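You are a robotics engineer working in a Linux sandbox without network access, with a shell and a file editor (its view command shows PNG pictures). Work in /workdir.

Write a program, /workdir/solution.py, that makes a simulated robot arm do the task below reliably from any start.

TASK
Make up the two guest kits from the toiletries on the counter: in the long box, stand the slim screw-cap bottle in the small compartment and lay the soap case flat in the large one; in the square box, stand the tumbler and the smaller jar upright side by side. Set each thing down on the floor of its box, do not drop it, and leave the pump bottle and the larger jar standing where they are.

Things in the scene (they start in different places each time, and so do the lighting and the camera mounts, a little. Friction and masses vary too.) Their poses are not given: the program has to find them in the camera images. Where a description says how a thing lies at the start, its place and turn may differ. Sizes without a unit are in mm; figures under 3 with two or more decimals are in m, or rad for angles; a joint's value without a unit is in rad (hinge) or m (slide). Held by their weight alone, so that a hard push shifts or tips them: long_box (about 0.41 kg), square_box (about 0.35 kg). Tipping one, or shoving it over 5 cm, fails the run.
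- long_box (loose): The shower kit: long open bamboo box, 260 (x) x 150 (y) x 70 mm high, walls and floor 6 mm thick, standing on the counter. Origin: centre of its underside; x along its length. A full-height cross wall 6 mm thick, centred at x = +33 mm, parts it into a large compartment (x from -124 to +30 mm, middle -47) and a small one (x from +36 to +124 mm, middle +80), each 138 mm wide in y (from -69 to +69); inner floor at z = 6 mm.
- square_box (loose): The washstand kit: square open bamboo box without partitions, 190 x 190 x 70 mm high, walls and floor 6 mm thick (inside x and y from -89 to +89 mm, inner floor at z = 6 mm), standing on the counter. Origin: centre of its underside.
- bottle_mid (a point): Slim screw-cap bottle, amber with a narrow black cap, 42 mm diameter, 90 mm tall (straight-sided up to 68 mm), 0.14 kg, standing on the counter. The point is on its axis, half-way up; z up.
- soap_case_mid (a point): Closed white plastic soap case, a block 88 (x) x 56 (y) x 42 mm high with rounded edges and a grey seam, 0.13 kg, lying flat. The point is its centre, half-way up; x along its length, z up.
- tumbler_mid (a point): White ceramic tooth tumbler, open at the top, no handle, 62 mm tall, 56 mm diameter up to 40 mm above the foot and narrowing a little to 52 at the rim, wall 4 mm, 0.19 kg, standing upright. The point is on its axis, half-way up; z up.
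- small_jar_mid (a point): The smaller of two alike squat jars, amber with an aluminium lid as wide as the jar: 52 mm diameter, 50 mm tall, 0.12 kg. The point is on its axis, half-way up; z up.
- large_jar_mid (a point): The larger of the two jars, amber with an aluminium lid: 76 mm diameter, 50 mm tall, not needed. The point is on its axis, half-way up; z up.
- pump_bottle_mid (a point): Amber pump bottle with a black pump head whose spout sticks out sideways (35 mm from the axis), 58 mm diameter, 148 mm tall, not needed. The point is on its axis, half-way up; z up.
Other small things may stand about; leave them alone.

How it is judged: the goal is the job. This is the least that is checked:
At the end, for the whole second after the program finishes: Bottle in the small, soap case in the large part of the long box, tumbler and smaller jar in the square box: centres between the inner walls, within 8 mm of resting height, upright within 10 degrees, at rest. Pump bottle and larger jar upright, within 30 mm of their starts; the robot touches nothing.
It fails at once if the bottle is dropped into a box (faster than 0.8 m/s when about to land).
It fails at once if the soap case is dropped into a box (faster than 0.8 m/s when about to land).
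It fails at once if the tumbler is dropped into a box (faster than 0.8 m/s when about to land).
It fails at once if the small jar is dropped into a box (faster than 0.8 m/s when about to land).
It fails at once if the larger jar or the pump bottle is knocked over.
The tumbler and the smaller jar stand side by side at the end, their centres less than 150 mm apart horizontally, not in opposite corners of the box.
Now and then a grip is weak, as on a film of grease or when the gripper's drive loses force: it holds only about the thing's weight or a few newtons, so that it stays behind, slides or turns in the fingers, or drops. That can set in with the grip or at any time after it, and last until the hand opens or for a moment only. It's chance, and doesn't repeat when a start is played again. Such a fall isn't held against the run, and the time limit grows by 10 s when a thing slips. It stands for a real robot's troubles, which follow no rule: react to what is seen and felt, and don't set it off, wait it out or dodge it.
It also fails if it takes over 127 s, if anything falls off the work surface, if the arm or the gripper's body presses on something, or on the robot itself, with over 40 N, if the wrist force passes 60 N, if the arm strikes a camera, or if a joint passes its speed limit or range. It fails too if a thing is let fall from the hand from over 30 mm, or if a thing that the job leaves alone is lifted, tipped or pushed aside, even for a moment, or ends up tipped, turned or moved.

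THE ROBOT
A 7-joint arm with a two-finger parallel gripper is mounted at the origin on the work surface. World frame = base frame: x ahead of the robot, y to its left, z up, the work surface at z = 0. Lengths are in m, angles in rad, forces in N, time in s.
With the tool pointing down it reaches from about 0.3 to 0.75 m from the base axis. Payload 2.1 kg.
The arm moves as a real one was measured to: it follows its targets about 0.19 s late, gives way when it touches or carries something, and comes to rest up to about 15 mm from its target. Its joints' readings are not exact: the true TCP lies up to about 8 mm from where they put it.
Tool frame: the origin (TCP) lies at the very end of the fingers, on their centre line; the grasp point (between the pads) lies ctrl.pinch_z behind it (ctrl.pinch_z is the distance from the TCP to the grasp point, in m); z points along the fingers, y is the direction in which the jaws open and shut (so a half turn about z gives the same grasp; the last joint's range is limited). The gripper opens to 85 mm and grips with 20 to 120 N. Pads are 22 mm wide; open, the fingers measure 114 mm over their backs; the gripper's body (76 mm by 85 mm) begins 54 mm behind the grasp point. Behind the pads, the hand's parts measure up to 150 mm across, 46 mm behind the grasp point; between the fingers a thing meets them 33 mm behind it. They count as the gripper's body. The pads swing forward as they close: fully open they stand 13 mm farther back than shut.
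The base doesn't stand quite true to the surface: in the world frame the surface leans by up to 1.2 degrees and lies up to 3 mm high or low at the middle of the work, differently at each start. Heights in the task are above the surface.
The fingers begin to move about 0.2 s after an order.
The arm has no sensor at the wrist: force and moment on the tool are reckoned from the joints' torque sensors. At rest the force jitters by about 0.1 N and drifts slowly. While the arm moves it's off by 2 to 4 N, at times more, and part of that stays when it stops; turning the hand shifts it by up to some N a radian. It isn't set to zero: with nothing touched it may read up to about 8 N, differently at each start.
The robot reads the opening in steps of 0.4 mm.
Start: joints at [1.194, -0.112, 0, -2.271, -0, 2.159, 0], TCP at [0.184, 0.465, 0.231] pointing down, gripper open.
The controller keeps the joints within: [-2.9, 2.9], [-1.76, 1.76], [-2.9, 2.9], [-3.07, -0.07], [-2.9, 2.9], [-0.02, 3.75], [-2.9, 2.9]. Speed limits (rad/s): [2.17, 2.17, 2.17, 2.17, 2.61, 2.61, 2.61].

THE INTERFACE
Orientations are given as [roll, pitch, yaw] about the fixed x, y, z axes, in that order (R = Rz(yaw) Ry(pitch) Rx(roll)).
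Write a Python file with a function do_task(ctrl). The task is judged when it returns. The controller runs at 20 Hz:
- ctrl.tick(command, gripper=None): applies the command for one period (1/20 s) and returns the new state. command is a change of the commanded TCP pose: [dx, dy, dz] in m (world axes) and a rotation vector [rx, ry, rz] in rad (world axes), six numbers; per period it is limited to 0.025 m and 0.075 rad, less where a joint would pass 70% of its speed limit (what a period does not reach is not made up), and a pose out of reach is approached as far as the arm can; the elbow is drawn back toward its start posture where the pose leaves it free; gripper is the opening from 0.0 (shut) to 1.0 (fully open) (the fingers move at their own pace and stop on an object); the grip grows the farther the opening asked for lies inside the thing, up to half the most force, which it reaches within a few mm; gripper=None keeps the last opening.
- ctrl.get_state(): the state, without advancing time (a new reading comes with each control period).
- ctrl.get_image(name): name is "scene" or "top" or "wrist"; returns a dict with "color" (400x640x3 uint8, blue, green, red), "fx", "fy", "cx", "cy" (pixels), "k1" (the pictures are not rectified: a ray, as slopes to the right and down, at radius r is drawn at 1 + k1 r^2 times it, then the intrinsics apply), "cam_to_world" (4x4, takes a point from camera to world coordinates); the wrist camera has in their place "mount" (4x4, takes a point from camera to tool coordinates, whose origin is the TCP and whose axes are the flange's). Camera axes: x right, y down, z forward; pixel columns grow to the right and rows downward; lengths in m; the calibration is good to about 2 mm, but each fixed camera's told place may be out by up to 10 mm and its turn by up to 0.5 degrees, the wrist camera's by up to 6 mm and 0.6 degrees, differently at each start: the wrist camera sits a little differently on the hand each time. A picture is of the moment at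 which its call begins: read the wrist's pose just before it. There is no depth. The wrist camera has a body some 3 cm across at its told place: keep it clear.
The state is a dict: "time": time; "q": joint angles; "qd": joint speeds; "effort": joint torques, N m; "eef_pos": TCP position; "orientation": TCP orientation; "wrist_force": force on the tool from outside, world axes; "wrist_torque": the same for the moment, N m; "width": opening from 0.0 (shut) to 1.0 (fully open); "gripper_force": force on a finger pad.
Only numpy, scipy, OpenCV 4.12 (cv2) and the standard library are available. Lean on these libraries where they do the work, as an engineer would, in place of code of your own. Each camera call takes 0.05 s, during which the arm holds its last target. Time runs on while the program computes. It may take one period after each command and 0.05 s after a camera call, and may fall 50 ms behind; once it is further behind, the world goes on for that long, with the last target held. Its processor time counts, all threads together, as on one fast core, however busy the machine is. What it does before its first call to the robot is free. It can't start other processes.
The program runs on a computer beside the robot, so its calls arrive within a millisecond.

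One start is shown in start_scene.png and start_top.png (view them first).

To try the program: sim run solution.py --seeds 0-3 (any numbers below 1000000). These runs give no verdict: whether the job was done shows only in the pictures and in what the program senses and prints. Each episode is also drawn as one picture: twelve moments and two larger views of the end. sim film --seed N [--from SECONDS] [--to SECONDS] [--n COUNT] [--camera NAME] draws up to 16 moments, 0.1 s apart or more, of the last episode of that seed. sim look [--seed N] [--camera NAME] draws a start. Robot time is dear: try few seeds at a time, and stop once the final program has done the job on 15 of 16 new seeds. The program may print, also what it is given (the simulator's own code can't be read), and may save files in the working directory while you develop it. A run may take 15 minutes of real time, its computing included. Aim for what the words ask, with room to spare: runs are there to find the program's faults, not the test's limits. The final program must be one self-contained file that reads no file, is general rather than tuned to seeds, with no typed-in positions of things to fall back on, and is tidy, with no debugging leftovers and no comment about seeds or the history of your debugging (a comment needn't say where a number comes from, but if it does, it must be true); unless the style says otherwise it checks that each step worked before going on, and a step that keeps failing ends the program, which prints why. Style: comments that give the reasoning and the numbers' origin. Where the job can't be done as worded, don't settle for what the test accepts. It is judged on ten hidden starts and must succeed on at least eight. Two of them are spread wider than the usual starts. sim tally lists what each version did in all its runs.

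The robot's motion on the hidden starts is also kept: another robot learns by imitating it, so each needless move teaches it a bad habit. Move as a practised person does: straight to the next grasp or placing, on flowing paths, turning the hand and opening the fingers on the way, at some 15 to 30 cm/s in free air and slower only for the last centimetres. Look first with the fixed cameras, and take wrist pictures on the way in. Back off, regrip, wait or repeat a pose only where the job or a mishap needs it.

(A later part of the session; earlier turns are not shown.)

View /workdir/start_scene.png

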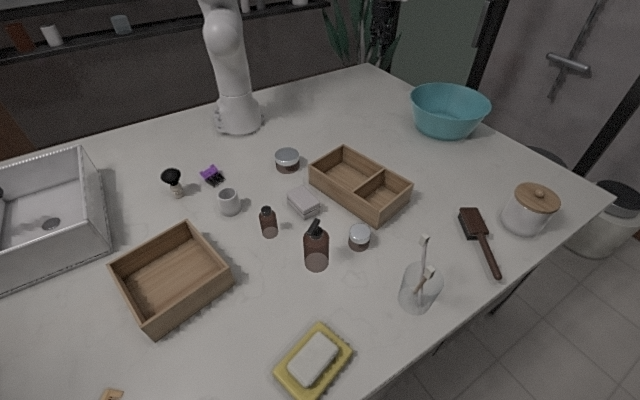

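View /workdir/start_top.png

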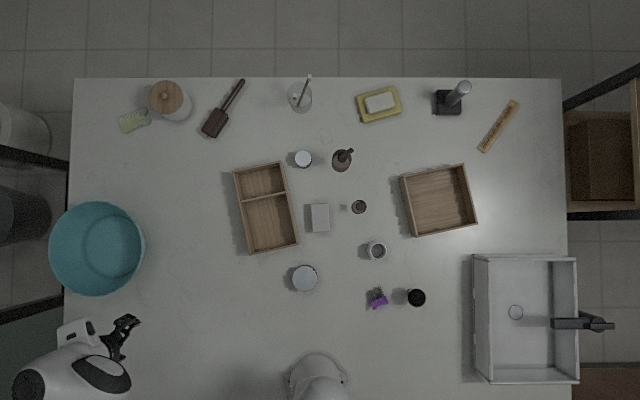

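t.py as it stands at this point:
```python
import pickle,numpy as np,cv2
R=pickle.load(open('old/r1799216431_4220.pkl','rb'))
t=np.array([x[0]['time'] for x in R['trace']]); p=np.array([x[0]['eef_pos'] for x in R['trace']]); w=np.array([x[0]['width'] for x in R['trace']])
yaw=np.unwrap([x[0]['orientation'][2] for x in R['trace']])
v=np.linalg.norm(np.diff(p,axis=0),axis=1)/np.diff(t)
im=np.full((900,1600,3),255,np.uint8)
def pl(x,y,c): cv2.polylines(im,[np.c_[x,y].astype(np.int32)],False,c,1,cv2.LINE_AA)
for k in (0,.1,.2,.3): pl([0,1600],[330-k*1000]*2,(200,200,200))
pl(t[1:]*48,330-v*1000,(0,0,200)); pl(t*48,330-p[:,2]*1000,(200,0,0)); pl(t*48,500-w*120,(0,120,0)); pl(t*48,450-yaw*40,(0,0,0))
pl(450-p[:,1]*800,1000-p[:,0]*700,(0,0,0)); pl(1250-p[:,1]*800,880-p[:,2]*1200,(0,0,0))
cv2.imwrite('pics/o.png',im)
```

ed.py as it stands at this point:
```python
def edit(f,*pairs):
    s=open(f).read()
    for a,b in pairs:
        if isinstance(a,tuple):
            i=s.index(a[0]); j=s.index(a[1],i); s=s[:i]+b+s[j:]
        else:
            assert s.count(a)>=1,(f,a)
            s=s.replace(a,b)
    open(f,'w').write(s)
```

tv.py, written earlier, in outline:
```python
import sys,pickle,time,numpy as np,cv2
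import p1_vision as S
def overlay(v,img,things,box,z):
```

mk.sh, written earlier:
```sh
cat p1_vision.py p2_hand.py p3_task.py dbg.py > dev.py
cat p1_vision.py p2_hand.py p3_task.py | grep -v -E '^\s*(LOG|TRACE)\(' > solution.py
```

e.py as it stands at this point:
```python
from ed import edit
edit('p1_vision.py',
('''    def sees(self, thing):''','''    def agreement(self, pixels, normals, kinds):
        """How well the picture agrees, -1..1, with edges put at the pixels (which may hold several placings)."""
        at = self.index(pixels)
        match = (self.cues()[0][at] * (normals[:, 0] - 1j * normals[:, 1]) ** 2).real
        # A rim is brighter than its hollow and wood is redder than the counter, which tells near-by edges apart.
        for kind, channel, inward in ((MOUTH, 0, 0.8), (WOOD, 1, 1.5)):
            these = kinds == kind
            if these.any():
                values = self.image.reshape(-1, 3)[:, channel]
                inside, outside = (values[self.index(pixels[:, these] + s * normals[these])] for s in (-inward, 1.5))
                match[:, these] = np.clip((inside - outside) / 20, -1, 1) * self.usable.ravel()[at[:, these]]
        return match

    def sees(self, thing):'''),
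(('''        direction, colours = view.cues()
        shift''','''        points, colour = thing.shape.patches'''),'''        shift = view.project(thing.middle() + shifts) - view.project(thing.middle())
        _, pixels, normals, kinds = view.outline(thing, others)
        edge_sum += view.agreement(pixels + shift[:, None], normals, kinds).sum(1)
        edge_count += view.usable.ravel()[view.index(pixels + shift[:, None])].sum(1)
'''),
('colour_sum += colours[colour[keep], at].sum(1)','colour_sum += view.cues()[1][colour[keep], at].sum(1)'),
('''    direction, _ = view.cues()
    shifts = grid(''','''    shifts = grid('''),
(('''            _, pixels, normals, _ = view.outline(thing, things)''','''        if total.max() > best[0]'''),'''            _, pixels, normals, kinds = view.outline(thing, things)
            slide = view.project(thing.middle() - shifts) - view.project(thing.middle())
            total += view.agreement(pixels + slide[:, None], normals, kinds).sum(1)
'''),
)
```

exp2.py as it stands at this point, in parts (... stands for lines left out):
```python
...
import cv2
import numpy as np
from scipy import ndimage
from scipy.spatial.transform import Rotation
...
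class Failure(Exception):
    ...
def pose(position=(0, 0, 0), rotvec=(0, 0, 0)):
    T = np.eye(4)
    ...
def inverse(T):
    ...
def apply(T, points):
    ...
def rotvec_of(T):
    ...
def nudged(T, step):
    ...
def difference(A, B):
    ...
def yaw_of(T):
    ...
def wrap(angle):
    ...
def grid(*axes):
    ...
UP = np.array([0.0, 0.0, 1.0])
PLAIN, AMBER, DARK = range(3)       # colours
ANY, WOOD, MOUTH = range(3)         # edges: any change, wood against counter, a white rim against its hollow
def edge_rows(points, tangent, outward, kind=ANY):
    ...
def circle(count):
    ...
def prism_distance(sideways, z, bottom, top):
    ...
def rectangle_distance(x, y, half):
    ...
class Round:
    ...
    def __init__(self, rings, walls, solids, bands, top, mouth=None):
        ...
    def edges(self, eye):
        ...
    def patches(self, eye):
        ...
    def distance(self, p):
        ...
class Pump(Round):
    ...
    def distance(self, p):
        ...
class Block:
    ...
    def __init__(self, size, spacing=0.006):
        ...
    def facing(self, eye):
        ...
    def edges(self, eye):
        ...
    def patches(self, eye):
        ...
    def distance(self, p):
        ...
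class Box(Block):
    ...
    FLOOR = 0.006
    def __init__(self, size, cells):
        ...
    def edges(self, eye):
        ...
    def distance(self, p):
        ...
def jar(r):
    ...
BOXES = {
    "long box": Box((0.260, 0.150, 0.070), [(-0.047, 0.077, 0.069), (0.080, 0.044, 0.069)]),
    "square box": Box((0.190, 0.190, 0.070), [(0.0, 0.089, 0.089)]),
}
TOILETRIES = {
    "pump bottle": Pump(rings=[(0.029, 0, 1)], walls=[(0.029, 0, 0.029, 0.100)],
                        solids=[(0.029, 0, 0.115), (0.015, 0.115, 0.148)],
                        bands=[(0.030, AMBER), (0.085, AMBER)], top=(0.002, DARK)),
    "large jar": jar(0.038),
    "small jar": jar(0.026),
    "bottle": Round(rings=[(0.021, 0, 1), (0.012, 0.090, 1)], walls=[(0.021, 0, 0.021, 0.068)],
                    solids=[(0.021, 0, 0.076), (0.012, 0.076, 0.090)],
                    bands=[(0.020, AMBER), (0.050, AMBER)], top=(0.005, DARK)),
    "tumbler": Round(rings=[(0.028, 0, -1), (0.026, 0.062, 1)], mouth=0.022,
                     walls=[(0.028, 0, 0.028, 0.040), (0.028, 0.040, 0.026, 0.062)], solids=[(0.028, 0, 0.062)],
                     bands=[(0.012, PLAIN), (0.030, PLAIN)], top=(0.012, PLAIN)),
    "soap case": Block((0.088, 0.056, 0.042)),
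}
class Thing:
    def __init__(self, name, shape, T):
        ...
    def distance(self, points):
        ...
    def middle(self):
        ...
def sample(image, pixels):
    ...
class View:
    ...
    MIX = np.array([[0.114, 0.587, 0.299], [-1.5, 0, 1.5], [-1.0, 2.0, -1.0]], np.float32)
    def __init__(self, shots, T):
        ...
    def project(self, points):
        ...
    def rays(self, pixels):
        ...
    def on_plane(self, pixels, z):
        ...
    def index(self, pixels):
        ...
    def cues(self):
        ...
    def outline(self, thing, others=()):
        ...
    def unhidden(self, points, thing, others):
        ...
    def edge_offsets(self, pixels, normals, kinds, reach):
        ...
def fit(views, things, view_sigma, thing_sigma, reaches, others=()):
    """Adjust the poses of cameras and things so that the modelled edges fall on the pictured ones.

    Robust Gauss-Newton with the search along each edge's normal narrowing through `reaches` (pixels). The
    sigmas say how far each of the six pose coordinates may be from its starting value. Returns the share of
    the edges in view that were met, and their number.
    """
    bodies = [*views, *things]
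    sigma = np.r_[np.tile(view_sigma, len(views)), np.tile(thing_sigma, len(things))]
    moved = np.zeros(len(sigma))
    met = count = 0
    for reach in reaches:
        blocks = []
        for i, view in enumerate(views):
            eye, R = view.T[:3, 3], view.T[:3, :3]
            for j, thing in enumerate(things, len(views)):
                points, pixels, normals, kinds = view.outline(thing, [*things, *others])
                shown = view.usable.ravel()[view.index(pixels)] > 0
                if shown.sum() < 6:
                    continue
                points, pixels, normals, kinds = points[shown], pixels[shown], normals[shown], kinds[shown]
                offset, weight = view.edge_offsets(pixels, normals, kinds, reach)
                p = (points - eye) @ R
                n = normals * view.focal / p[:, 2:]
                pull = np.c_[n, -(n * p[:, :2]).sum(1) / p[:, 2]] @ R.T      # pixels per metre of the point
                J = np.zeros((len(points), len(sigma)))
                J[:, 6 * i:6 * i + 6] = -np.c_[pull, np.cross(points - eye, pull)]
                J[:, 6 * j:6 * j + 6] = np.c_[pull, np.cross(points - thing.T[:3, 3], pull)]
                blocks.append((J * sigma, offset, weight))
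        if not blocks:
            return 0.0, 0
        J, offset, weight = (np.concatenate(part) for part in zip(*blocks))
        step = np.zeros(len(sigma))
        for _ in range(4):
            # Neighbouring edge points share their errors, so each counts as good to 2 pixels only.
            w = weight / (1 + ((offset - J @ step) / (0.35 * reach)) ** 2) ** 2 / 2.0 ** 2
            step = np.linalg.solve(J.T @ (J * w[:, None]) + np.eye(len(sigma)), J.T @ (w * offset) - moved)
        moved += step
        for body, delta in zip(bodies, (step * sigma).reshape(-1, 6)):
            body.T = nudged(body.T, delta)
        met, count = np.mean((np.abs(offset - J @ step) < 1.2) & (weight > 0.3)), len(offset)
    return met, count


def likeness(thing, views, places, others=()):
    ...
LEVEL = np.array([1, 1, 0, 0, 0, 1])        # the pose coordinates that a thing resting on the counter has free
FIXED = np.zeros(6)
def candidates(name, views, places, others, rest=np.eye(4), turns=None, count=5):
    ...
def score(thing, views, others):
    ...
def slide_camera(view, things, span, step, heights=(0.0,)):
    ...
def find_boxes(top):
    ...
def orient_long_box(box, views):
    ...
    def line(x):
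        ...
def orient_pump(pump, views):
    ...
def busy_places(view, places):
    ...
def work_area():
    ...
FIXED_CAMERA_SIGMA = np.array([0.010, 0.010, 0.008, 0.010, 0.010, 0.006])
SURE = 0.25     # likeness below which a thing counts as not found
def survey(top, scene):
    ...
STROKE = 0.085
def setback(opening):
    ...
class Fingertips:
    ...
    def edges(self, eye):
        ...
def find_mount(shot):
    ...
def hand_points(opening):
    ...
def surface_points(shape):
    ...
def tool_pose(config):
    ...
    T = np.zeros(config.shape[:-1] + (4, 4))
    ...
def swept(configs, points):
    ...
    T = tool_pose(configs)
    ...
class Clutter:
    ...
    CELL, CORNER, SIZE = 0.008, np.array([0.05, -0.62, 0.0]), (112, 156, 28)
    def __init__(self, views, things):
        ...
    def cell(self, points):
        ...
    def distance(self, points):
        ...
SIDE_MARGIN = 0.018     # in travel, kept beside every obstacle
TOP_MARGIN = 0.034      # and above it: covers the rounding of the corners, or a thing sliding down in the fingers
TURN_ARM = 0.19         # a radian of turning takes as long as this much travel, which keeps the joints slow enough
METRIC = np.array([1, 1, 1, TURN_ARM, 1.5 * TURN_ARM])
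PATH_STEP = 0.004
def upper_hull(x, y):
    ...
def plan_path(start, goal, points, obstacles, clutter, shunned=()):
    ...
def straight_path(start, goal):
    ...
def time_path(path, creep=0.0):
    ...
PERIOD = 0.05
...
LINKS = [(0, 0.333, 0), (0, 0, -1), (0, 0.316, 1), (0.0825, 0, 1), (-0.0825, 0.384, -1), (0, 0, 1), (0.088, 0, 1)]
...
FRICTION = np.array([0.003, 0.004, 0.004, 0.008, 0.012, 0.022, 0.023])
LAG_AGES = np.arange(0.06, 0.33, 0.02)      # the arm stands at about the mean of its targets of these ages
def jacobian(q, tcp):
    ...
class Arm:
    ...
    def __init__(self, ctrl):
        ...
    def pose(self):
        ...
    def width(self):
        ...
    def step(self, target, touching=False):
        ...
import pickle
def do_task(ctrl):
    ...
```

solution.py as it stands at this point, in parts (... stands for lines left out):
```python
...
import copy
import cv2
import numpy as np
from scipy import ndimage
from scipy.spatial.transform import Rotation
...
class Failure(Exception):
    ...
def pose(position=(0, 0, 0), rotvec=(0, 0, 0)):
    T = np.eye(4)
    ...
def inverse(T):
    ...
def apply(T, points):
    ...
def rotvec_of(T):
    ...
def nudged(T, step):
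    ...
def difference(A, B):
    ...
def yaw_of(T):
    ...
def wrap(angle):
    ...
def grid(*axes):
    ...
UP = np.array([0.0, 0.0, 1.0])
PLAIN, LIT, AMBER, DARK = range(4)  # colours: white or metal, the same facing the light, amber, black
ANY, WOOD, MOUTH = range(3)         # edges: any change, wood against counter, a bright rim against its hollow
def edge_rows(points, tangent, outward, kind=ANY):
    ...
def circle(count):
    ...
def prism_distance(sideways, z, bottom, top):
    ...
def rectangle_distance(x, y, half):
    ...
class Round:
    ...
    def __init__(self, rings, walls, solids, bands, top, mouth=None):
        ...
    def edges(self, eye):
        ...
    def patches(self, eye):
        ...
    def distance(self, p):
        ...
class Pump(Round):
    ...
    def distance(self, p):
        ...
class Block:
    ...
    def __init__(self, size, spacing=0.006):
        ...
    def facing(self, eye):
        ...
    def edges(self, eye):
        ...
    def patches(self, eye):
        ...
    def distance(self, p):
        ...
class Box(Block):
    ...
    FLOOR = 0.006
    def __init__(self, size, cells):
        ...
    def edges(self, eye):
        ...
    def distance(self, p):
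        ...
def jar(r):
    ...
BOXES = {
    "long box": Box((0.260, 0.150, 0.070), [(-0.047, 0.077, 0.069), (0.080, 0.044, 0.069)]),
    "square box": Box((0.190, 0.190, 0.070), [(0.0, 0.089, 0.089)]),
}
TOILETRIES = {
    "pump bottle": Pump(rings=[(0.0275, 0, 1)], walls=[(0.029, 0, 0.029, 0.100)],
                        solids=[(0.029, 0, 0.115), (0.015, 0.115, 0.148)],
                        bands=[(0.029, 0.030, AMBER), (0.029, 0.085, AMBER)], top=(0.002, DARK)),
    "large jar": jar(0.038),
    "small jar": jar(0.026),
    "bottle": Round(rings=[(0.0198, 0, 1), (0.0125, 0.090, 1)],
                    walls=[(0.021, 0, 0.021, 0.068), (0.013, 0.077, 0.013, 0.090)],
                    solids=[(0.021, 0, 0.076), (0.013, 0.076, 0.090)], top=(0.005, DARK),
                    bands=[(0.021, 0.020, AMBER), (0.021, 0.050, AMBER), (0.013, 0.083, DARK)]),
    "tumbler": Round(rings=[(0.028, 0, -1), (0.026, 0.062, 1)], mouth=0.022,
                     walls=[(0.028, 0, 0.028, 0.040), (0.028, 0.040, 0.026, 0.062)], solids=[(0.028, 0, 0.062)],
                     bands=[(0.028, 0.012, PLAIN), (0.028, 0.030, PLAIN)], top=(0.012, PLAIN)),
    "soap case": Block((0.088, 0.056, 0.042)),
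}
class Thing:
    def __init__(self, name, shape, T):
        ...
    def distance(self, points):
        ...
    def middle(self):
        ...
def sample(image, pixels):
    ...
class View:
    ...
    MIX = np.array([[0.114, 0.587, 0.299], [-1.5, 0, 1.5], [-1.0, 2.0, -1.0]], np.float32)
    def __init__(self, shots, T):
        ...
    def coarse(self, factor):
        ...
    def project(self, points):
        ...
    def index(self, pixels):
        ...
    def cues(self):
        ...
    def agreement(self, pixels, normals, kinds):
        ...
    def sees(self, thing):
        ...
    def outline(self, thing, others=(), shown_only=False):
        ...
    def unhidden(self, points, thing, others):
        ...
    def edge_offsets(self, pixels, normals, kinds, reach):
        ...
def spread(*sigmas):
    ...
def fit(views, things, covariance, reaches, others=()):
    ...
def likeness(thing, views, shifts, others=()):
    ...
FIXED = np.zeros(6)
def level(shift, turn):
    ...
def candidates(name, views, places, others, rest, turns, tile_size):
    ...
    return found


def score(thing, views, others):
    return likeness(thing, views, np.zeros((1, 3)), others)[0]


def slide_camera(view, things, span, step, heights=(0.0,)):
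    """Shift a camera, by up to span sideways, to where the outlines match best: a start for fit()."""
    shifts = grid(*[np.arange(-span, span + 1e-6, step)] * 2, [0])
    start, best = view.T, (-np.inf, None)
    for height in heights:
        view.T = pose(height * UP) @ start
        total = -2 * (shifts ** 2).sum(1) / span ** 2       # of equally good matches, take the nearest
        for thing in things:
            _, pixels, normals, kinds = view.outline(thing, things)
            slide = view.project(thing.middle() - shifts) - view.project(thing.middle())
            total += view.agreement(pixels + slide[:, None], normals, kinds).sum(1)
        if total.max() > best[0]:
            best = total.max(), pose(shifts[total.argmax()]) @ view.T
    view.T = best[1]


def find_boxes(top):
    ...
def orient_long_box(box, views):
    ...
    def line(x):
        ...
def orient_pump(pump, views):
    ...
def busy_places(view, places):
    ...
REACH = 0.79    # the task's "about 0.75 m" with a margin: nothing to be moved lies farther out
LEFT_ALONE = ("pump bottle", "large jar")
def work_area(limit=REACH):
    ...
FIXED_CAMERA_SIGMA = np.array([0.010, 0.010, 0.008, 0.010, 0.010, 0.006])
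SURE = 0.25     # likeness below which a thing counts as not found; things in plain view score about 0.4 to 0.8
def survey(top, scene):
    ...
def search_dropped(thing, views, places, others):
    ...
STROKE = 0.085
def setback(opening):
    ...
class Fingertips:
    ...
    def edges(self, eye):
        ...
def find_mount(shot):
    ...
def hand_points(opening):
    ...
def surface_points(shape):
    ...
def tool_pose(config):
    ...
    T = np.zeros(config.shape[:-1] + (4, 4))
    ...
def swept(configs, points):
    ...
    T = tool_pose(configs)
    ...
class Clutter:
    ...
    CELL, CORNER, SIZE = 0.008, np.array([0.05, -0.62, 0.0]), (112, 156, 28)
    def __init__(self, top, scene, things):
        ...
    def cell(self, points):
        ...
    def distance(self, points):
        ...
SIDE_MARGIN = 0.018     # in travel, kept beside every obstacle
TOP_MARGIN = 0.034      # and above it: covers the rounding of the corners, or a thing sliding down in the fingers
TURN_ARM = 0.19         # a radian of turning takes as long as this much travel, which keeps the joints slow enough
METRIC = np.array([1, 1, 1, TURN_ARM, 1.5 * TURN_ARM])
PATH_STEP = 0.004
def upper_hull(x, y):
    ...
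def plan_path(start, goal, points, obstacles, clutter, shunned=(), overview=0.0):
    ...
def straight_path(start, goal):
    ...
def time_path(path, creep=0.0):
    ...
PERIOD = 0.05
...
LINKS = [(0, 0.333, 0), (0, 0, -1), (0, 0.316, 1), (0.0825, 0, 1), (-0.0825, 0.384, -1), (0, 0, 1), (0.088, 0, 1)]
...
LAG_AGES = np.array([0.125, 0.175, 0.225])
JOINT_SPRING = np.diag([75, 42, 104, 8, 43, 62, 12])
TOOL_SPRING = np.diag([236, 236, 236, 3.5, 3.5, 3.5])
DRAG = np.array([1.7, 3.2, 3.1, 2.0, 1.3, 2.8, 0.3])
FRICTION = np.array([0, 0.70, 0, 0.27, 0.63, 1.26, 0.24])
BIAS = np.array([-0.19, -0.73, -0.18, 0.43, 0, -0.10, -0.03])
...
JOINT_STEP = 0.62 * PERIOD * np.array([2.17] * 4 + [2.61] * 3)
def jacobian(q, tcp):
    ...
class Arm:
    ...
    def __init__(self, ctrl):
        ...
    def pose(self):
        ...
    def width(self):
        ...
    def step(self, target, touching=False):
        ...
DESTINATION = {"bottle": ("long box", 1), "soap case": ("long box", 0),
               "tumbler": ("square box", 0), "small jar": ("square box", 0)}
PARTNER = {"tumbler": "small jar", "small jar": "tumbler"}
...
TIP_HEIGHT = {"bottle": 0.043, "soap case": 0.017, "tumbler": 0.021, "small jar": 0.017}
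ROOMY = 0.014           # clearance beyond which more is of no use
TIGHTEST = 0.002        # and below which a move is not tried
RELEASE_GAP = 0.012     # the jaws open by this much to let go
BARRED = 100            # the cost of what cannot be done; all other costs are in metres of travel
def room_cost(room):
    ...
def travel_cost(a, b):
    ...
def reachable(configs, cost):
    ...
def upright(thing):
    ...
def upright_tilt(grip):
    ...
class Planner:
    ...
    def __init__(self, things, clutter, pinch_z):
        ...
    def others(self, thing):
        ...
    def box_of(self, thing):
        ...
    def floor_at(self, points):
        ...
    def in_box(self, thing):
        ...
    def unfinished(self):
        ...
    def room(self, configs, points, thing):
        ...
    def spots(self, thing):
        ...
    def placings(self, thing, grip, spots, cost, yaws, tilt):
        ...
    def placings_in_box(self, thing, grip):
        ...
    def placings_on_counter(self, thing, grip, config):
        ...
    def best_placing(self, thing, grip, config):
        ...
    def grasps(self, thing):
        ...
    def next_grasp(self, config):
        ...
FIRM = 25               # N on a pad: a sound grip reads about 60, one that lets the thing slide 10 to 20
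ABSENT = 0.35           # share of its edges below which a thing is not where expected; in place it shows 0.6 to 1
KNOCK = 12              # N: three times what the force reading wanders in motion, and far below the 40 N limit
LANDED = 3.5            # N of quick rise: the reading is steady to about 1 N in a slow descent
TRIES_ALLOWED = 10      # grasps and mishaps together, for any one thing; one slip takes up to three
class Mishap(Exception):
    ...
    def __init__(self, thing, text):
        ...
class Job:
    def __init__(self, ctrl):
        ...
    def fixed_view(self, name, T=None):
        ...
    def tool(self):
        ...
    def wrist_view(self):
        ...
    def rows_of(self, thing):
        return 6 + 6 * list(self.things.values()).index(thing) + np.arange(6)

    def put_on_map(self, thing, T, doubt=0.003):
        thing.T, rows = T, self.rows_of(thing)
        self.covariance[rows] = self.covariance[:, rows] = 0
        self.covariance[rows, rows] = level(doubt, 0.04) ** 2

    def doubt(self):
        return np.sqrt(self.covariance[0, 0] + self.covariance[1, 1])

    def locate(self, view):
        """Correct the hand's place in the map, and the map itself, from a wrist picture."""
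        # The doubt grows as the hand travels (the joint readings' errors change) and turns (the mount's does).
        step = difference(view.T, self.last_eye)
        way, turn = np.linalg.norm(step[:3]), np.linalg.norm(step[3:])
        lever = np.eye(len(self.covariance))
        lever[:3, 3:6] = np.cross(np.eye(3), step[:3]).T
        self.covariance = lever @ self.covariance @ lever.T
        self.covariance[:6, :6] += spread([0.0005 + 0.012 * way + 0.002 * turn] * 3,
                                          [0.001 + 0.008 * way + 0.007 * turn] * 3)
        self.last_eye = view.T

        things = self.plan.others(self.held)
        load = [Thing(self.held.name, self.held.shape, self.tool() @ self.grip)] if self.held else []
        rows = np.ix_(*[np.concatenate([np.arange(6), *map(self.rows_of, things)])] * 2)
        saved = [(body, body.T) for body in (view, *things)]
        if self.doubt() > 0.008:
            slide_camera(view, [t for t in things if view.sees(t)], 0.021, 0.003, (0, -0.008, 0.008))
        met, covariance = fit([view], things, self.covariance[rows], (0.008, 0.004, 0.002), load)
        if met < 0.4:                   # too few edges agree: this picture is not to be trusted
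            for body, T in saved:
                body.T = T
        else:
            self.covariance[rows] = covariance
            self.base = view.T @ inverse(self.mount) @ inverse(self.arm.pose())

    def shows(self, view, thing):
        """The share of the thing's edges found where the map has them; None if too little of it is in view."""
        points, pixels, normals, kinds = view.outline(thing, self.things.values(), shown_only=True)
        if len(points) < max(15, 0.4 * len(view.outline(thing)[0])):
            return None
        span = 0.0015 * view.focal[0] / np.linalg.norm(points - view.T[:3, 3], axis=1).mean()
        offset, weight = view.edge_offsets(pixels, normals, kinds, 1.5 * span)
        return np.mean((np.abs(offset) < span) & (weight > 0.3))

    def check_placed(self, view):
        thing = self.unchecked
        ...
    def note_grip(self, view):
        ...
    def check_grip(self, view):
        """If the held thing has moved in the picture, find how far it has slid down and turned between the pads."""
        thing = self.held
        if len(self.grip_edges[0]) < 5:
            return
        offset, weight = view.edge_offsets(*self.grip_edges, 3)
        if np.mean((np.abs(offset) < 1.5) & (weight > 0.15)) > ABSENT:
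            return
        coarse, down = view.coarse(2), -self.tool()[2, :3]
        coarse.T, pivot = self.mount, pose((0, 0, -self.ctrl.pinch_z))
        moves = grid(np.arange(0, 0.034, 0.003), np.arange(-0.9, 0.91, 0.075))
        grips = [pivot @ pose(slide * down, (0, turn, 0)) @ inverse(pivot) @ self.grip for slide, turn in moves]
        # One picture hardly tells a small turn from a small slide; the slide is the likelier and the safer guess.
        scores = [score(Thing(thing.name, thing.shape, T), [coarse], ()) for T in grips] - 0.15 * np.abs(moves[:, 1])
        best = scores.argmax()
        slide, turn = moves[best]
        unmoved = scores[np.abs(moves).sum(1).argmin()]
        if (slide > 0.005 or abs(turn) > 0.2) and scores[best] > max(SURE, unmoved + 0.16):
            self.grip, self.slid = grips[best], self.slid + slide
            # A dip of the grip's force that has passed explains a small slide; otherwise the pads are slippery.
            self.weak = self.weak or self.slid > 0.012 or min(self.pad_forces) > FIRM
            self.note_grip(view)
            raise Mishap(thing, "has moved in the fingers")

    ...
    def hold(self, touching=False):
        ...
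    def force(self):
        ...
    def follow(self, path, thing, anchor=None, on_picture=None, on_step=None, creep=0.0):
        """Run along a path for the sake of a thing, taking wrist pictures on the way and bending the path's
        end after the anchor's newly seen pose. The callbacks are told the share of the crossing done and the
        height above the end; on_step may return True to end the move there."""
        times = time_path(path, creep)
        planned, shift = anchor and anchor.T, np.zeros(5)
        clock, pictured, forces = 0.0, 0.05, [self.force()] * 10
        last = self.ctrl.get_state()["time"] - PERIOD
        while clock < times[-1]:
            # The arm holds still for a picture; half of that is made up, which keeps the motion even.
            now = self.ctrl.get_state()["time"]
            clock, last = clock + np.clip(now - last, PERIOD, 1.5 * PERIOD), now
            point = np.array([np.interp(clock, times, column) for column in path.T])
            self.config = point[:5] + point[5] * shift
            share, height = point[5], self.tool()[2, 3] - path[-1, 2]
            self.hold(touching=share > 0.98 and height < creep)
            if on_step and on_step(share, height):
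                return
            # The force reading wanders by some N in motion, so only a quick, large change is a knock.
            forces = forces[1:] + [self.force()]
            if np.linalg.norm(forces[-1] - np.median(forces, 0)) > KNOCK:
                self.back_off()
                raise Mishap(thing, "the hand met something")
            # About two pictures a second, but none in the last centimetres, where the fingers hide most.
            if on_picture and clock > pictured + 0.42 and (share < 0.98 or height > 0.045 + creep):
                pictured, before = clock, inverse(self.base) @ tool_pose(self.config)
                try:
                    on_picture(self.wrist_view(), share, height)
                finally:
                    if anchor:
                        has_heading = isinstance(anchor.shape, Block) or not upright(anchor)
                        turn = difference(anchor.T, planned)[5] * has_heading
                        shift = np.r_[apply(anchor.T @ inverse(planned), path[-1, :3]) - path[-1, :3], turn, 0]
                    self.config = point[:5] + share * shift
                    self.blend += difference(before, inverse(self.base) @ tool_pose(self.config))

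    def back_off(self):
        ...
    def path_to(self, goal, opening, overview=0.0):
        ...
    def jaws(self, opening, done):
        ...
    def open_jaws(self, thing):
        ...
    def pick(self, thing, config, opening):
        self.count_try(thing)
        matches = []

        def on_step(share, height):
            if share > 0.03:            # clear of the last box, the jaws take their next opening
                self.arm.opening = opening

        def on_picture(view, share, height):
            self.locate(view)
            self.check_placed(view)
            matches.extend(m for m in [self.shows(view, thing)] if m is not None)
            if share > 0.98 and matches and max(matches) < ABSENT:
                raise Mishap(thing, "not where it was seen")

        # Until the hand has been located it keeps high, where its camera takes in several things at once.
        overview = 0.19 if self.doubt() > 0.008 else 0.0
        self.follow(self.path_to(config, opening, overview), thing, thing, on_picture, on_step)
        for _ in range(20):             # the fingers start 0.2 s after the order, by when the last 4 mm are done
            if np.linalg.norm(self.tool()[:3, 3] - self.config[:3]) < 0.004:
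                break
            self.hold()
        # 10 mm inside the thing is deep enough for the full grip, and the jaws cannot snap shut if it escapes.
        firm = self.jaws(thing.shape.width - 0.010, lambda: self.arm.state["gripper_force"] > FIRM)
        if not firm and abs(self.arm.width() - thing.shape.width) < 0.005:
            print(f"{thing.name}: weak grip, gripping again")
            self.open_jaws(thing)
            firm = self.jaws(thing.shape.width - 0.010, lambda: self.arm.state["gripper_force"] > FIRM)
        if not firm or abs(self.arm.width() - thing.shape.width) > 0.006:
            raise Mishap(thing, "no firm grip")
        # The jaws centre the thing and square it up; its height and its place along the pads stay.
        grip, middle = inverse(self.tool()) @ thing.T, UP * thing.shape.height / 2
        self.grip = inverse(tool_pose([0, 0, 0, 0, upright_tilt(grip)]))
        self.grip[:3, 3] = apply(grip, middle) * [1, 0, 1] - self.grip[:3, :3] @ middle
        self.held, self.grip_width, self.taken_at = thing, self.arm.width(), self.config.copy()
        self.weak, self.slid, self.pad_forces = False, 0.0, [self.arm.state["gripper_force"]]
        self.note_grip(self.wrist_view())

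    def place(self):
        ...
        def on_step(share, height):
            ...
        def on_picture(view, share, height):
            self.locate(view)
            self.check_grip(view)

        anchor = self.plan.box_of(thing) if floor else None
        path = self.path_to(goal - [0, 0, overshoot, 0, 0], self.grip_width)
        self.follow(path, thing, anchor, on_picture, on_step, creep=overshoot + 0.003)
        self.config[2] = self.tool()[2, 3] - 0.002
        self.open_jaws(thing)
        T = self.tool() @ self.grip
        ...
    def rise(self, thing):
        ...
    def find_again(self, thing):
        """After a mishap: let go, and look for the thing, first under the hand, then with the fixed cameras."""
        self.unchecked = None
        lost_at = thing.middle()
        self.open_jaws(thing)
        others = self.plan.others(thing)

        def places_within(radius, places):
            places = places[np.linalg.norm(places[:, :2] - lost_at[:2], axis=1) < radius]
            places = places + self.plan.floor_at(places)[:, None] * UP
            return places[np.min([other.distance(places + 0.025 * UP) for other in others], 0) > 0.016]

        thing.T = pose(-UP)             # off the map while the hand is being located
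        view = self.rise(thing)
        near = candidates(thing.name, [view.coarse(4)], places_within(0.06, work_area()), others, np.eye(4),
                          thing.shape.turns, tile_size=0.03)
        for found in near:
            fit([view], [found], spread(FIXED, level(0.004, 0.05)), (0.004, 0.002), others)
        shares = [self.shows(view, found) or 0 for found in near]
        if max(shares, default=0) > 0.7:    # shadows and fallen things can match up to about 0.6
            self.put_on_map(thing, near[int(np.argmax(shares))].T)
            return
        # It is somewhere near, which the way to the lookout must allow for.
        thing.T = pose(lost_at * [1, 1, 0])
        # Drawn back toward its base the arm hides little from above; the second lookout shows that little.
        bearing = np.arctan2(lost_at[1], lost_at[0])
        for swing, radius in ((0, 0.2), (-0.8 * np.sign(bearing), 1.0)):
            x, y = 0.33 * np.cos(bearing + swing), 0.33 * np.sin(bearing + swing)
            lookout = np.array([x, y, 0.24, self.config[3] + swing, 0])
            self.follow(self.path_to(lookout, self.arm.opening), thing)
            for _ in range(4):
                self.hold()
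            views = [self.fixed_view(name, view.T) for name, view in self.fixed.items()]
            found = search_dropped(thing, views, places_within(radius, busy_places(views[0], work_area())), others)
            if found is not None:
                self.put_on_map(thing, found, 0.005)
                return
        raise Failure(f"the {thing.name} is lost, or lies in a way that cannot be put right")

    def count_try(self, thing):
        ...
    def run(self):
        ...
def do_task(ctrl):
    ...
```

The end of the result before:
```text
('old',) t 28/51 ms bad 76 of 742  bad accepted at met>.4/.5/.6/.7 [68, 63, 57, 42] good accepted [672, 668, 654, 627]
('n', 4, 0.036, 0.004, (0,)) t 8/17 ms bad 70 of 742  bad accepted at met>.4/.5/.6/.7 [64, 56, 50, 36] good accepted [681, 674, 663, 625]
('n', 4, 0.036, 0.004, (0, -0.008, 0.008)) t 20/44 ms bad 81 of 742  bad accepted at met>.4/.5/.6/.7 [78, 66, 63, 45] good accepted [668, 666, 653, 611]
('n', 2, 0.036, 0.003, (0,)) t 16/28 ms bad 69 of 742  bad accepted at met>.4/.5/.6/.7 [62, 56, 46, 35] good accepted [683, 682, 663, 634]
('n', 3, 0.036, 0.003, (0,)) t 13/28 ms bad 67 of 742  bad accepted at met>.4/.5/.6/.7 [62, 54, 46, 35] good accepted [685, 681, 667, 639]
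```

```bash
cd /workdir; OMP_NUM_THREADS=1 python3 lt.py "[('n',3,.036,.003,(0,))]" v
```

```text
('n', 3, 0.036, 0.003, (0,)) t 13/29 ms bad 67 of 742  bad accepted at met>.4/.5/.6/.7 [62, 54, 46, 35] good accepted [685, 681, 667, 639]
[[  1.    13.57  18.    21.47   0.     9.96   0.  ]
 [  1.    16.94  16.    11.42   0.     9.92   0.  ]
 [  1.    12.67  27.    12.08   0.     9.94   0.  ]
 [  0.79   9.14  83.    14.94   1.     5.8    1.  ]
 [  0.78   8.5  115.    14.46   1.     5.77   1.  ]
 [  0.45   8.93 132.    11.57  -1.     2.77   6.  ]
 [  0.73   8.27  48.     4.49  -1.     3.48  11.  ]
 [  0.65   8.04  55.     4.7   -1.     3.5   11.  ]
 [  0.83  10.94  39.     9.49   0.     6.61  18.  ]
 [  0.59  14.78  65.    16.01  -1.     3.42  34.  ]
 [  0.92   8.41  13.    14.03   0.     9.86  35.  ]
 [  0.93  12.67  19.    13.2    0.     7.49  35.  ]
 [  0.93  13.46  18.    16.21   0.     7.51  35.  ]
 [  0.87  20.6   24.    15.31   0.     7.61  35.  ]
 [  0.78  10.18  37.    14.06   1.     6.06  36.  ]
 [  0.59   9.   156.    16.84  -1.     2.66  48.  ]
 [  0.73   8.08 162.    17.62  -1.     2.59  48.  ]
 [  0.85  13.6   19.    10.49   0.     6.99  53.  ]
 [  0.85  10.61  29.    10.92   0.     6.91  53.  ]
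 [  0.88  11.85  29.    10.66   0.     6.93  53.  ]
 [  0.62  18.31  56.    12.51  -1.     4.48  62.  ]
 [  0.88  14.04  21.     9.33   0.     7.37  69.  ]
 [  0.88   8.1   19.     9.07   0.     7.25  69.  ]
 [  0.88  15.35  28.     8.79   0.     7.38  69.  ]
 [  0.75  32.68  12.     5.29  -1.     5.5   74.  ]
 [  0.57  24.76  44.    16.56  -1.     4.39  76.  ]
 [  0.42  24.58  48.    19.19  -1.     4.06  77.  ]
 [  0.57  10.35  77.    11.52  -1.     3.88  83.  ]
 [  0.7    8.82  45.    13.35   0.     6.11  86.  ]
 [  0.68   8.98  46.    13.27   0.     6.08  86.  ]
 [  0.64   8.74  54.     9.16   0.     6.11 102.  ]
 [  0.74  12.36  56.     9.78   0.     6.05 102.  ]
 [  0.65   9.3   54.     9.5    0.     6.08 102.  ]
 [  0.68  11.97  56.    13.43  -1.     4.19 112.  ]
 [  0.7   32.19  54.    13.75  -1.     4.78 112.  ]
 [  0.6   40.48  55.     9.07  -1.     4.66 112.  ]
 [  0.78  29.81  54.     8.91  -1.     4.76 112.  ]
 [  0.73   9.85 113.    12.28  -1.     3.66 116.  ]
 [  0.5   11.35  31.    10.12   0.     6.89 119.  ]
 [  0.58  10.37  35.     9.28   0.     6.81 119.  ]
 [  0.55   9.44  38.     9.55   0.     6.27 119.  ]
 [  0.5   11.88  39.     9.38   0.     6.85 119.  ]
 [  0.76  32.8  128.    16.56  -1.     2.47 126.  ]
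 [  0.48   8.13  79.    11.86  -1.     3.49 131.  ]
 [  0.41  24.34  43.    15.36  -1.     5.26 134.  ]
 [  0.49  11.34  96.    13.06  -1.     2.79 148.  ]
 [  0.53  26.02 162.    13.34  -1.     5.26 154.  ]
 [  0.48  27.83 165.    13.09  -1.     5.15 154.  ]
 [  0.77  14.17  28.     9.62   0.     8.64 155.  ]
 [  0.66   8.58  59.     9.45   1.     4.92 156.  ]
 [  0.57  50.86  27.     4.51  -1.     6.5  166.  ]
 [  0.8   49.63  31.     5.19  -1.     6.66 166.  ]
 [  0.92  14.34  18.    14.26   0.     7.46 171.  ]
 [  0.65  12.63  76.    13.09  -1.     4.96 187.  ]
 [  0.82  13.28  52.    11.17   0.     6.59 189.  ]
 [  0.89  10.47  41.     9.82   0.     5.64 189.  ]
 [  0.78  12.73  49.     9.74   0.     5.9  189.  ]
 [  0.8   13.02  40.    10.48   0.     5.7  189.  ]
 [  1.    10.31  39.    11.53   1.     6.13 190.  ]
 [  1.     8.67  49.    10.71   1.     6.1  190.  ]
 [  1.    10.3   40.    15.4    1.     6.16 190.  ]
 [  1.    11.05  42.    14.75   1.     6.13 190.  ]]
```

```bash
cd /workdir; cat > t.py <<'E'
import pickle,sys,glob,numpy as np
np.set_printoptions(precision=0,suppress=True,linewidth=220)
for f,t in (('runs/r1799217276_22757.pkl',None),('runs/r1799217313_22760.pkl',21.07)):
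    R=pickle.load(open(f,'rb'))
    t=t or float([l for l in R['log'] if 'met some' in l][0].split()[-1]); print(f,t)
    for st,c,tool,tg,cmd,err,sl,op in R['trace']:
        if t-.9<st['time']<t+.3: print('%.2f'%st['time'],c[:3]*1e3,tool[:3,3]*1e3,'op %.0f w %.1f F %.1f'%(op*1e3,st['width']*85,st['gripper_force']),st['wrist_force'])
for f in sorted(glob.glob('old/r17992155*')+glob.glob('old/r17992164*')+glob.glob('runs/*')):
    R=pickle.load(open(f,'rb')); F=np.array([x[0]['wrist_force'] for x in R['trace']]);T=np.array([x[0]['time'] for x in R['trace']])
    print(f,[(l.split()[1][:2],int(F[abs(T-float(l.split('[')[0].split()[-3])-.1)<.16,2].max()-np.median(F[abs(T-float(l.split('[')[0].split()[-3])+.6)<.2,2])),l.split('[')[-1].split()[-1]) for l in R['log'] if l.startswith('grip')])
E
python3 t.py
```

```text
Traceback (most recent call last):
  File "/workdir/t.py", line 5, in <module>
    t=t or float([l for l in R['log'] if 'met some' in l][0].split()[-1]); print(f,t)
                 ~~~~~~~~~~~~~~~~~~~~~~~~~~~~~~~~~~~~~~~~^^^
IndexError: list index out of range
```

```bash
cd /workdir; sed -i "s/r1799217276_22757.pkl',None/r1799217270_22758.pkl',None/" t.py; python3 t.py
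```

```text
runs/r1799217270_22758.pkl 13.16
12.31 [693.  -9.  17.] [690.  -8.  19.] op 46 w 77.9 F 0.0 [-3.  0. -5.]
12.36 [693.  -9.  17.] [691.  -8.  19.] op 46 w 77.9 F 0.0 [-3.  0. -6.]
12.41 [693.  -9.  17.] [691.  -8.  19.] op 46 w 77.9 F 0.0 [-3.  0. -6.]
12.46 [693.  -9.  17.] [691.  -7.  19.] op 46 w 77.9 F 0.0 [-3.  0. -6.]
12.51 [693.  -9.  17.] [692.  -7.  19.] op 46 w 72.3 F 0.0 [-3.  0. -6.]
12.56 [693.  -9.  17.] [692.  -7.  19.] op 46 w 65.3 F 0.0 [-3.  0. -5.]
12.61 [693.  -9.  17.] [692.  -7.  19.] op 46 w 58.3 F 1.7 [-1.  0. -4.]
12.66 [693.  -9.  17.] [693.  -7.  21.] op 46 w 54.8 F 64.2 [-3. -0. -5.]
12.76 [693.  -9.  19.] [694.  -7.  20.] op 46 w 54.8 F 66.8 [-4.  0. 11.]
12.81 [693.  -8.  35.] [694.  -7.  20.] op 46 w 54.8 F 64.7 [-2. -0. -3.]
12.86 [693.  -8.  35.] [694.  -7.  20.] op 46 w 54.8 F 64.3 [-2. -1. -7.]
12.91 [693.  -8.  35.] [694.  -7.  21.] op 46 w 54.8 F 64.2 [-2. -0. -9.]
12.96 [693.  -8.  35.] [694.  -8.  23.] op 46 w 54.8 F 64.2 [-2. -0. -8.]
13.01 [693.  -8.  35.] [695.  -8.  25.] op 46 w 54.8 F 64.2 [-2.  0. -7.]
13.06 [693.  -8.  35.] [696.  -8.  26.] op 46 w 54.8 F 64.2 [-1.  0. -7.]
13.11 [693.  -8.  35.] [696.  -8.  28.] op 46 w 54.8 F 64.2 [-1. -0. -7.]
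13.16 [693.  -8.  35.] [696.  -8.  28.] op 46 w 54.8 F 64.2 [-1. -0. -7.]
13.21 [692.  -7.  36.] [696.  -8.  28.] op 46 w 54.8 F 64.2 [-2. -0. -7.]
13.26 [692.  -7.  38.] [696.  -8.  28.] op 46 w 54.8 F 64.2 [-1. -0. -8.]
13.31 [690.  -6.  41.] [695.  -8.  28.] op 46 w 54.8 F 64.2 [-2. -0. -9.]
13.36 [689.  -5.  46.] [694.  -8.  29.] op 46 w 54.8 F 64.2 [-2.  0. -8.]
13.41 [686.  -3.  51.] [694.  -8.  31.] op 46 w 54.8 F 64.2 [-2. -0. -9.]
13.46 [682.   0.  56.] [693.  -7.  34.] op 46 w 54.8 F 64.2 [-2. -0. -9.]
runs/r1799217313_22760.pkl 21.07
20.22 [ 436. -110.   17.] [ 436. -111.   20.] op 46 w 77.9 F 0.0 [-2. -3. -3.]
20.27 [ 436. -110.   17.] [ 436. -111.   20.] op 46 w 77.9 F 0.0 [-2. -3. -3.]
20.32 [ 436. -110.   17.] [ 436. -111.   19.] op 46 w 77.9 F 0.0 [-2. -3. -3.]
20.37 [ 436. -110.   17.] [ 436. -111.   19.] op 46 w 77.9 F 0.0 [-2. -3. -3.]
20.42 [ 436. -110.   17.] [ 436. -111.   19.] op 46 w 72.3 F 0.0 [-2. -3. -3.]
20.47 [ 436. -110.   17.] [ 437. -111.   19.] op 46 w 65.3 F 0.0 [-2. -3. -3.]
20.52 [ 436. -110.   17.] [ 437. -111.   19.] op 46 w 58.3 F 0.0 [-2. -3. -3.]
20.57 [ 436. -110.   17.] [ 438. -111.   20.] op 46 w 53.1 F 66.6 [ 1. -4. -3.]
20.67 [ 436. -110.   19.] [ 438. -111.   20.] op 46 w 53.1 F 69.5 [-5. -2. 14.]
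20.72 [ 437. -111.   35.] [ 438. -111.   20.] op 46 w 53.1 F 67.2 [-2. -3. -1.]
20.77 [ 437. -111.   35.] [ 438. -111.   20.] op 46 w 53.1 F 66.8 [-2. -3. -5.]
20.82 [ 437. -111.   35.] [ 438. -111.   21.] op 46 w 53.1 F 66.7 [-2. -3. -6.]
20.87 [ 437. -111.   35.] [ 438. -111.   22.] op 46 w 53.1 F 66.7 [-3. -3. -6.]
20.92 [ 437. -111.   35.] [ 438. -111.   24.] op 46 w 53.1 F 66.7 [-2. -3. -5.]
20.97 [ 437. -111.   35.] [ 439. -111.   27.] op 46 w 53.1 F 66.7 [-2. -3. -4.]
21.02 [ 437. -111.   35.] [ 440. -111.   28.] op 46 w 53.1 F 66.7 [-2. -3. -4.]
21.07 [ 437. -111.   35.] [ 440. -111.   29.] op 46 w 53.1 F 66.7 [-2. -2. -5.]
21.12 [ 437. -111.   36.] [ 440. -111.   30.] op 46 w 53.1 F 66.7 [-1. -2. -5.]
21.17 [ 437. -111.   38.] [ 440. -111.   30.] op 46 w 53.1 F 66.7 [-1. -2. -5.]
21.22 [ 437. -111.   42.] [ 439. -111.   30.] op 46 w 53.1 F 66.7 [-1. -2. -5.]
21.27 [ 437. -112.   47.] [ 438. -110.   31.] op 46 w 53.1 F 66.7 [-1. -2. -6.]
21.32 [ 437. -113.   53.] [ 438. -110.   33.] op 46 w 53.1 F 66.7 [-1. -2. -6.]
21.37 [ 437. -114.   60.] [ 437. -110.   36.] op 46 w 53.1 F 66.7 [-1. -2. -6.]
old/r1799215530_28800.pkl [('tu', 4, '2.45]'), ('sm', 6, '2.56]'), ('so', 1, '1.44]'), ('bo', 0, '1.89]')]
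old/r1799215535_28804.pkl [('tu', 0, '2.23]'), ('sm', 0, '-0.64]'), ('bo', 0, '1.51]'), ('so', 0, '0.48]')]
old/r1799215537_28802.pkl [('bo', 5, '1.03]'), ('sm', 4, '2.36]'), ('tu', 0, '1.03]'), ('so', 1, '-0.23]'), ('so', 0, '-2.23]')]
old/r1799215542_28805.pkl [('so', 0, ']'), ('tu', 0, ']'), ('sm', 0, '1.05]'), ('bo', 1, '2.86]'), ('bo', 0, '1.94]')]
old/r1799215586_4253.pkl [('tu', 1, ']'), ('sm', 0, '0.41]'), ('bo', 3, '-0.67]'), ('so', 0, '1.48]')]
old/r1799215596_5011.pkl [('tu', 0, '2.25]'), ('so', 1, '0.65]'), ('bo', 0, '0.54]'), ('sm', 0, '3.43]')]
old/r1799216431_4220.pkl [('bo', 5, '0.96]'), ('tu', 0, ']'), ('sm', 1, '2.99]'), ('so', 3, '2.13]')]
old/r1799216447_4217.pkl [('bo', 1, '0.79]'), ('sm', 0, '1.01]'), ('tu', 4, '2.85]'), ('tu', 0, '2.12]'), ('so', 0, ']')]
old/r1799216459_4216.pkl [('bo', 2, '1.61]'), ('tu', 3, '2.07]'), ('sm', 6, '2.62]'), ('tu', 0, ']'), ('so', 7, '4.03]')]
runs/r1799217270_22758.pkl [('sm', 0, ']'), ('tu', 15, '3.99]'), ('bo', 3, '2.63]'), ('so', 0, '3.34]'), ('so', 0, '1.01]')]
runs/r1799217276_22757.pkl [('sm', 4, '2.28]'), ('bo', 0, '-0.59]'), ('tu', 0, '3.49]'), ('so', 0, '3.84]'), ('so', 27, '4.39]')]
runs/r1799217313_22760.pkl [('tu', 16, ']'), ('bo', 1, '2.54]'), ('so', 0, '0.83]'), ('sm', 2, '3.49]')]
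```

```bash
cd /workdir; cat > e.py <<'E'
from ed import edit
edit('p1_vision.py',
('def slide_camera(view, things, span, step, heights=(0.0,)):','def slide_camera(view, things, span, step, heights=(0.0,), others=()):'),
('view.outline(thing, things)\n            slide','view.outline(thing, [*things, *others])\n            slide'),
)
edit('p3_task.py',
('''    def doubt(self):
        return np.sqrt(self.covariance[0, 0] + self.covariance[1, 1])
''','''    def located(self):
        """Whether the hand's place is known to within the 8 mm over which a fit looks for edges."""
        return self.covariance[0, 0] + self.covariance[1, 1] < 0.008 ** 2
'''),
(('''        saved = [(body, body.T) for body in (view, *things)]''','''    def shows('''),
'''        saved = [(body, body.T) for body in (view, *things)]
        seen, located = [t for t in things if view.sees(t)], self.located()
        # About one whole toiletry must be in view to decide a search; the straight edges of a box say less.
        telling = sum(len(view.outline(t, load, shown_only=True)[0]) / (1 + (t.name in BOXES)) for t in seen) > 40
        if not located:
            if not telling:
                return
            coarse = view.coarse(3)
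            slide_camera(coarse, seen, 0.036, 0.003, others=load)       # the errors add up to some 25 mm at first
            view.T = coarse.T
        met, covariance = fit([view], things, self.covariance[rows], (0.008, 0.004, 0.002), load)
        LOG("locate", self.arm.state["time"], [t.name[:2] for t in seen], met, located, telling, np.sqrt(covariance[0, 0] + covariance[1, 1]) * 1e3, difference(view.T @ inverse(self.mount), self.tool()) * 1e3)
        if met > (0.4 if located else 0.55):        # a right fit mostly meets 0.6 to 1 of the edges
            self.covariance[rows] = covariance
            self.base = view.T @ inverse(self.mount) @ inverse(self.arm.pose())
        else:
            for body, T in saved:
                body.T = T
            if located and telling:                 # two such pictures in a row bring on a new search
                self.covariance[:6, :6] += spread([0.004, 0.004, 0.002], [0.003] * 3)

'''),
('''            self.locate(view)
            self.check_placed(view)
            matches.extend(m for m in [self.shows(view, thing)] if m is not None)
            if share > 0.98 and matches and max(matches) < ABSENT:
                raise Mishap(thing, "not where it was seen")
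''','''            self.locate(view)
            if self.located():
                self.check_placed(view)
                matches.extend(m for m in [self.shows(view, thing)] if m is not None)
            elif share > 0.9:
                raise Mishap(thing, "the hand's place is in doubt")
            # The arm runs on for 0.2 s, so this is judged while the fingers are still above their surroundings.
            if matches and max(matches) < ABSENT and (share > 0.9 or len(matches) > 1):
                raise Mishap(thing, "not where it was seen")
'''),
('overview = 0.19 if self.doubt() > 0.008 else 0.0','overview = 0.0 if self.located() else 0.19'),
('clock, pictured, forces = 0.0, 0.05, [self.force()] * 10','clock, pictured, forces = 0.0, 0.05, []'),
('''            # The force reading wanders by some N in motion, so only a quick, large change is a knock.
            forces = forces[1:] + [self.force()]
            if np.linalg.norm(forces[-1] - np.median(forces, 0)) > KNOCK:
''','''            # The force reading wanders in motion, so only a quick, large change is a knock. In the first periods
            # the arm has yet to move, and the closing pads may still be pressing the thing on the counter.
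            forces.append(self.force())
            if len(forces) > 6 and np.linalg.norm(forces[-1] - np.median(forces[-10:], 0)) > KNOCK:
'''),
('''        if (slide > 0.005 or abs(turn) > 0.2) and scores[best] > max(SURE, unmoved + 0.16):
''','''        # White on white loses its edges without moving, so if the pads have felt nothing, the picture must be plain.
        margin = 0.16 if min(self.pad_forces) < 2 * FIRM else 0.35
        if (slide > 0.005 or abs(turn) > 0.2) and scores[best] > max(SURE, unmoved + margin):
'''),
('''        lost_at = thing.middle()
''','''        lost_at = thing.middle()
        self.config[2] = max(self.config[2], self.tool()[2, 3])     # go no further down
'''),
)
E
python3 e.py; sh mk.sh; grep -n "doubt()" solution.py; awk 'length>120{print FNR": "$0}' solution.py
cat > t.py <<'E'
from tv import *
import multiprocessing as mp, dev
M=pickle.load(open('data/maps64.pkl','rb'))
def f(s):
    d,V=load(s); th=S.survey(*V); import olddev
    return max(np.linalg.norm(th[k].T[:3,3]-M[s][0][k].T[:3,3]) for k in th)*1e3, np.linalg.norm(dev.find_mount(d['wrist'][0])[:3,3]-olddev.find_mount(d['wrist'][0])[:3,3])*1e3
with mp.Pool(4) as p: r=np.array(p.map(f,range(64)))
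print(r.T.round(1))
E
OMP_NUM_THREADS=1 python3 t.py
```

```text
[[0.  2.2 3.3 1.5 0.  0.  1.7 2.3 2.5 2.5 0.  1.2 1.3 1.6 2.7 0.  0.  3.1 3.5 0.  0.  1.7 0.  0.  1.5 1.1 1.9 1.5 1.5 1.3 1.4 2.8 1.7 1.8 0.  0.  0.  0.  2.9 1.1 0.  2.5 0.  0.  2.5 0.  6.2 1.9 1.3
  1.8 1.3 0.  2.5 1.3 2.5 0.  4.7 1.6 1.6 1.5 1.4 0.  2.2 2.5]
 [0.  0.  0.  0.  0.  0.  0.  0.  0.  0.  0.  0.  0.  0.  0.  0.  0.  0.  0.  0.  0.  0.  0.  0.  0.  0.  0.  0.  0.  0.  0.  0.  0.  0.  0.  0.  0.  0.  0.  0.  0.  0.  0.  0.  0.  0.  0.  0.  0.
  0.  0.  0.  0.  0.  0.  0.  0.  0.  0.  0.  0.  0.  0.  0. ]]
```

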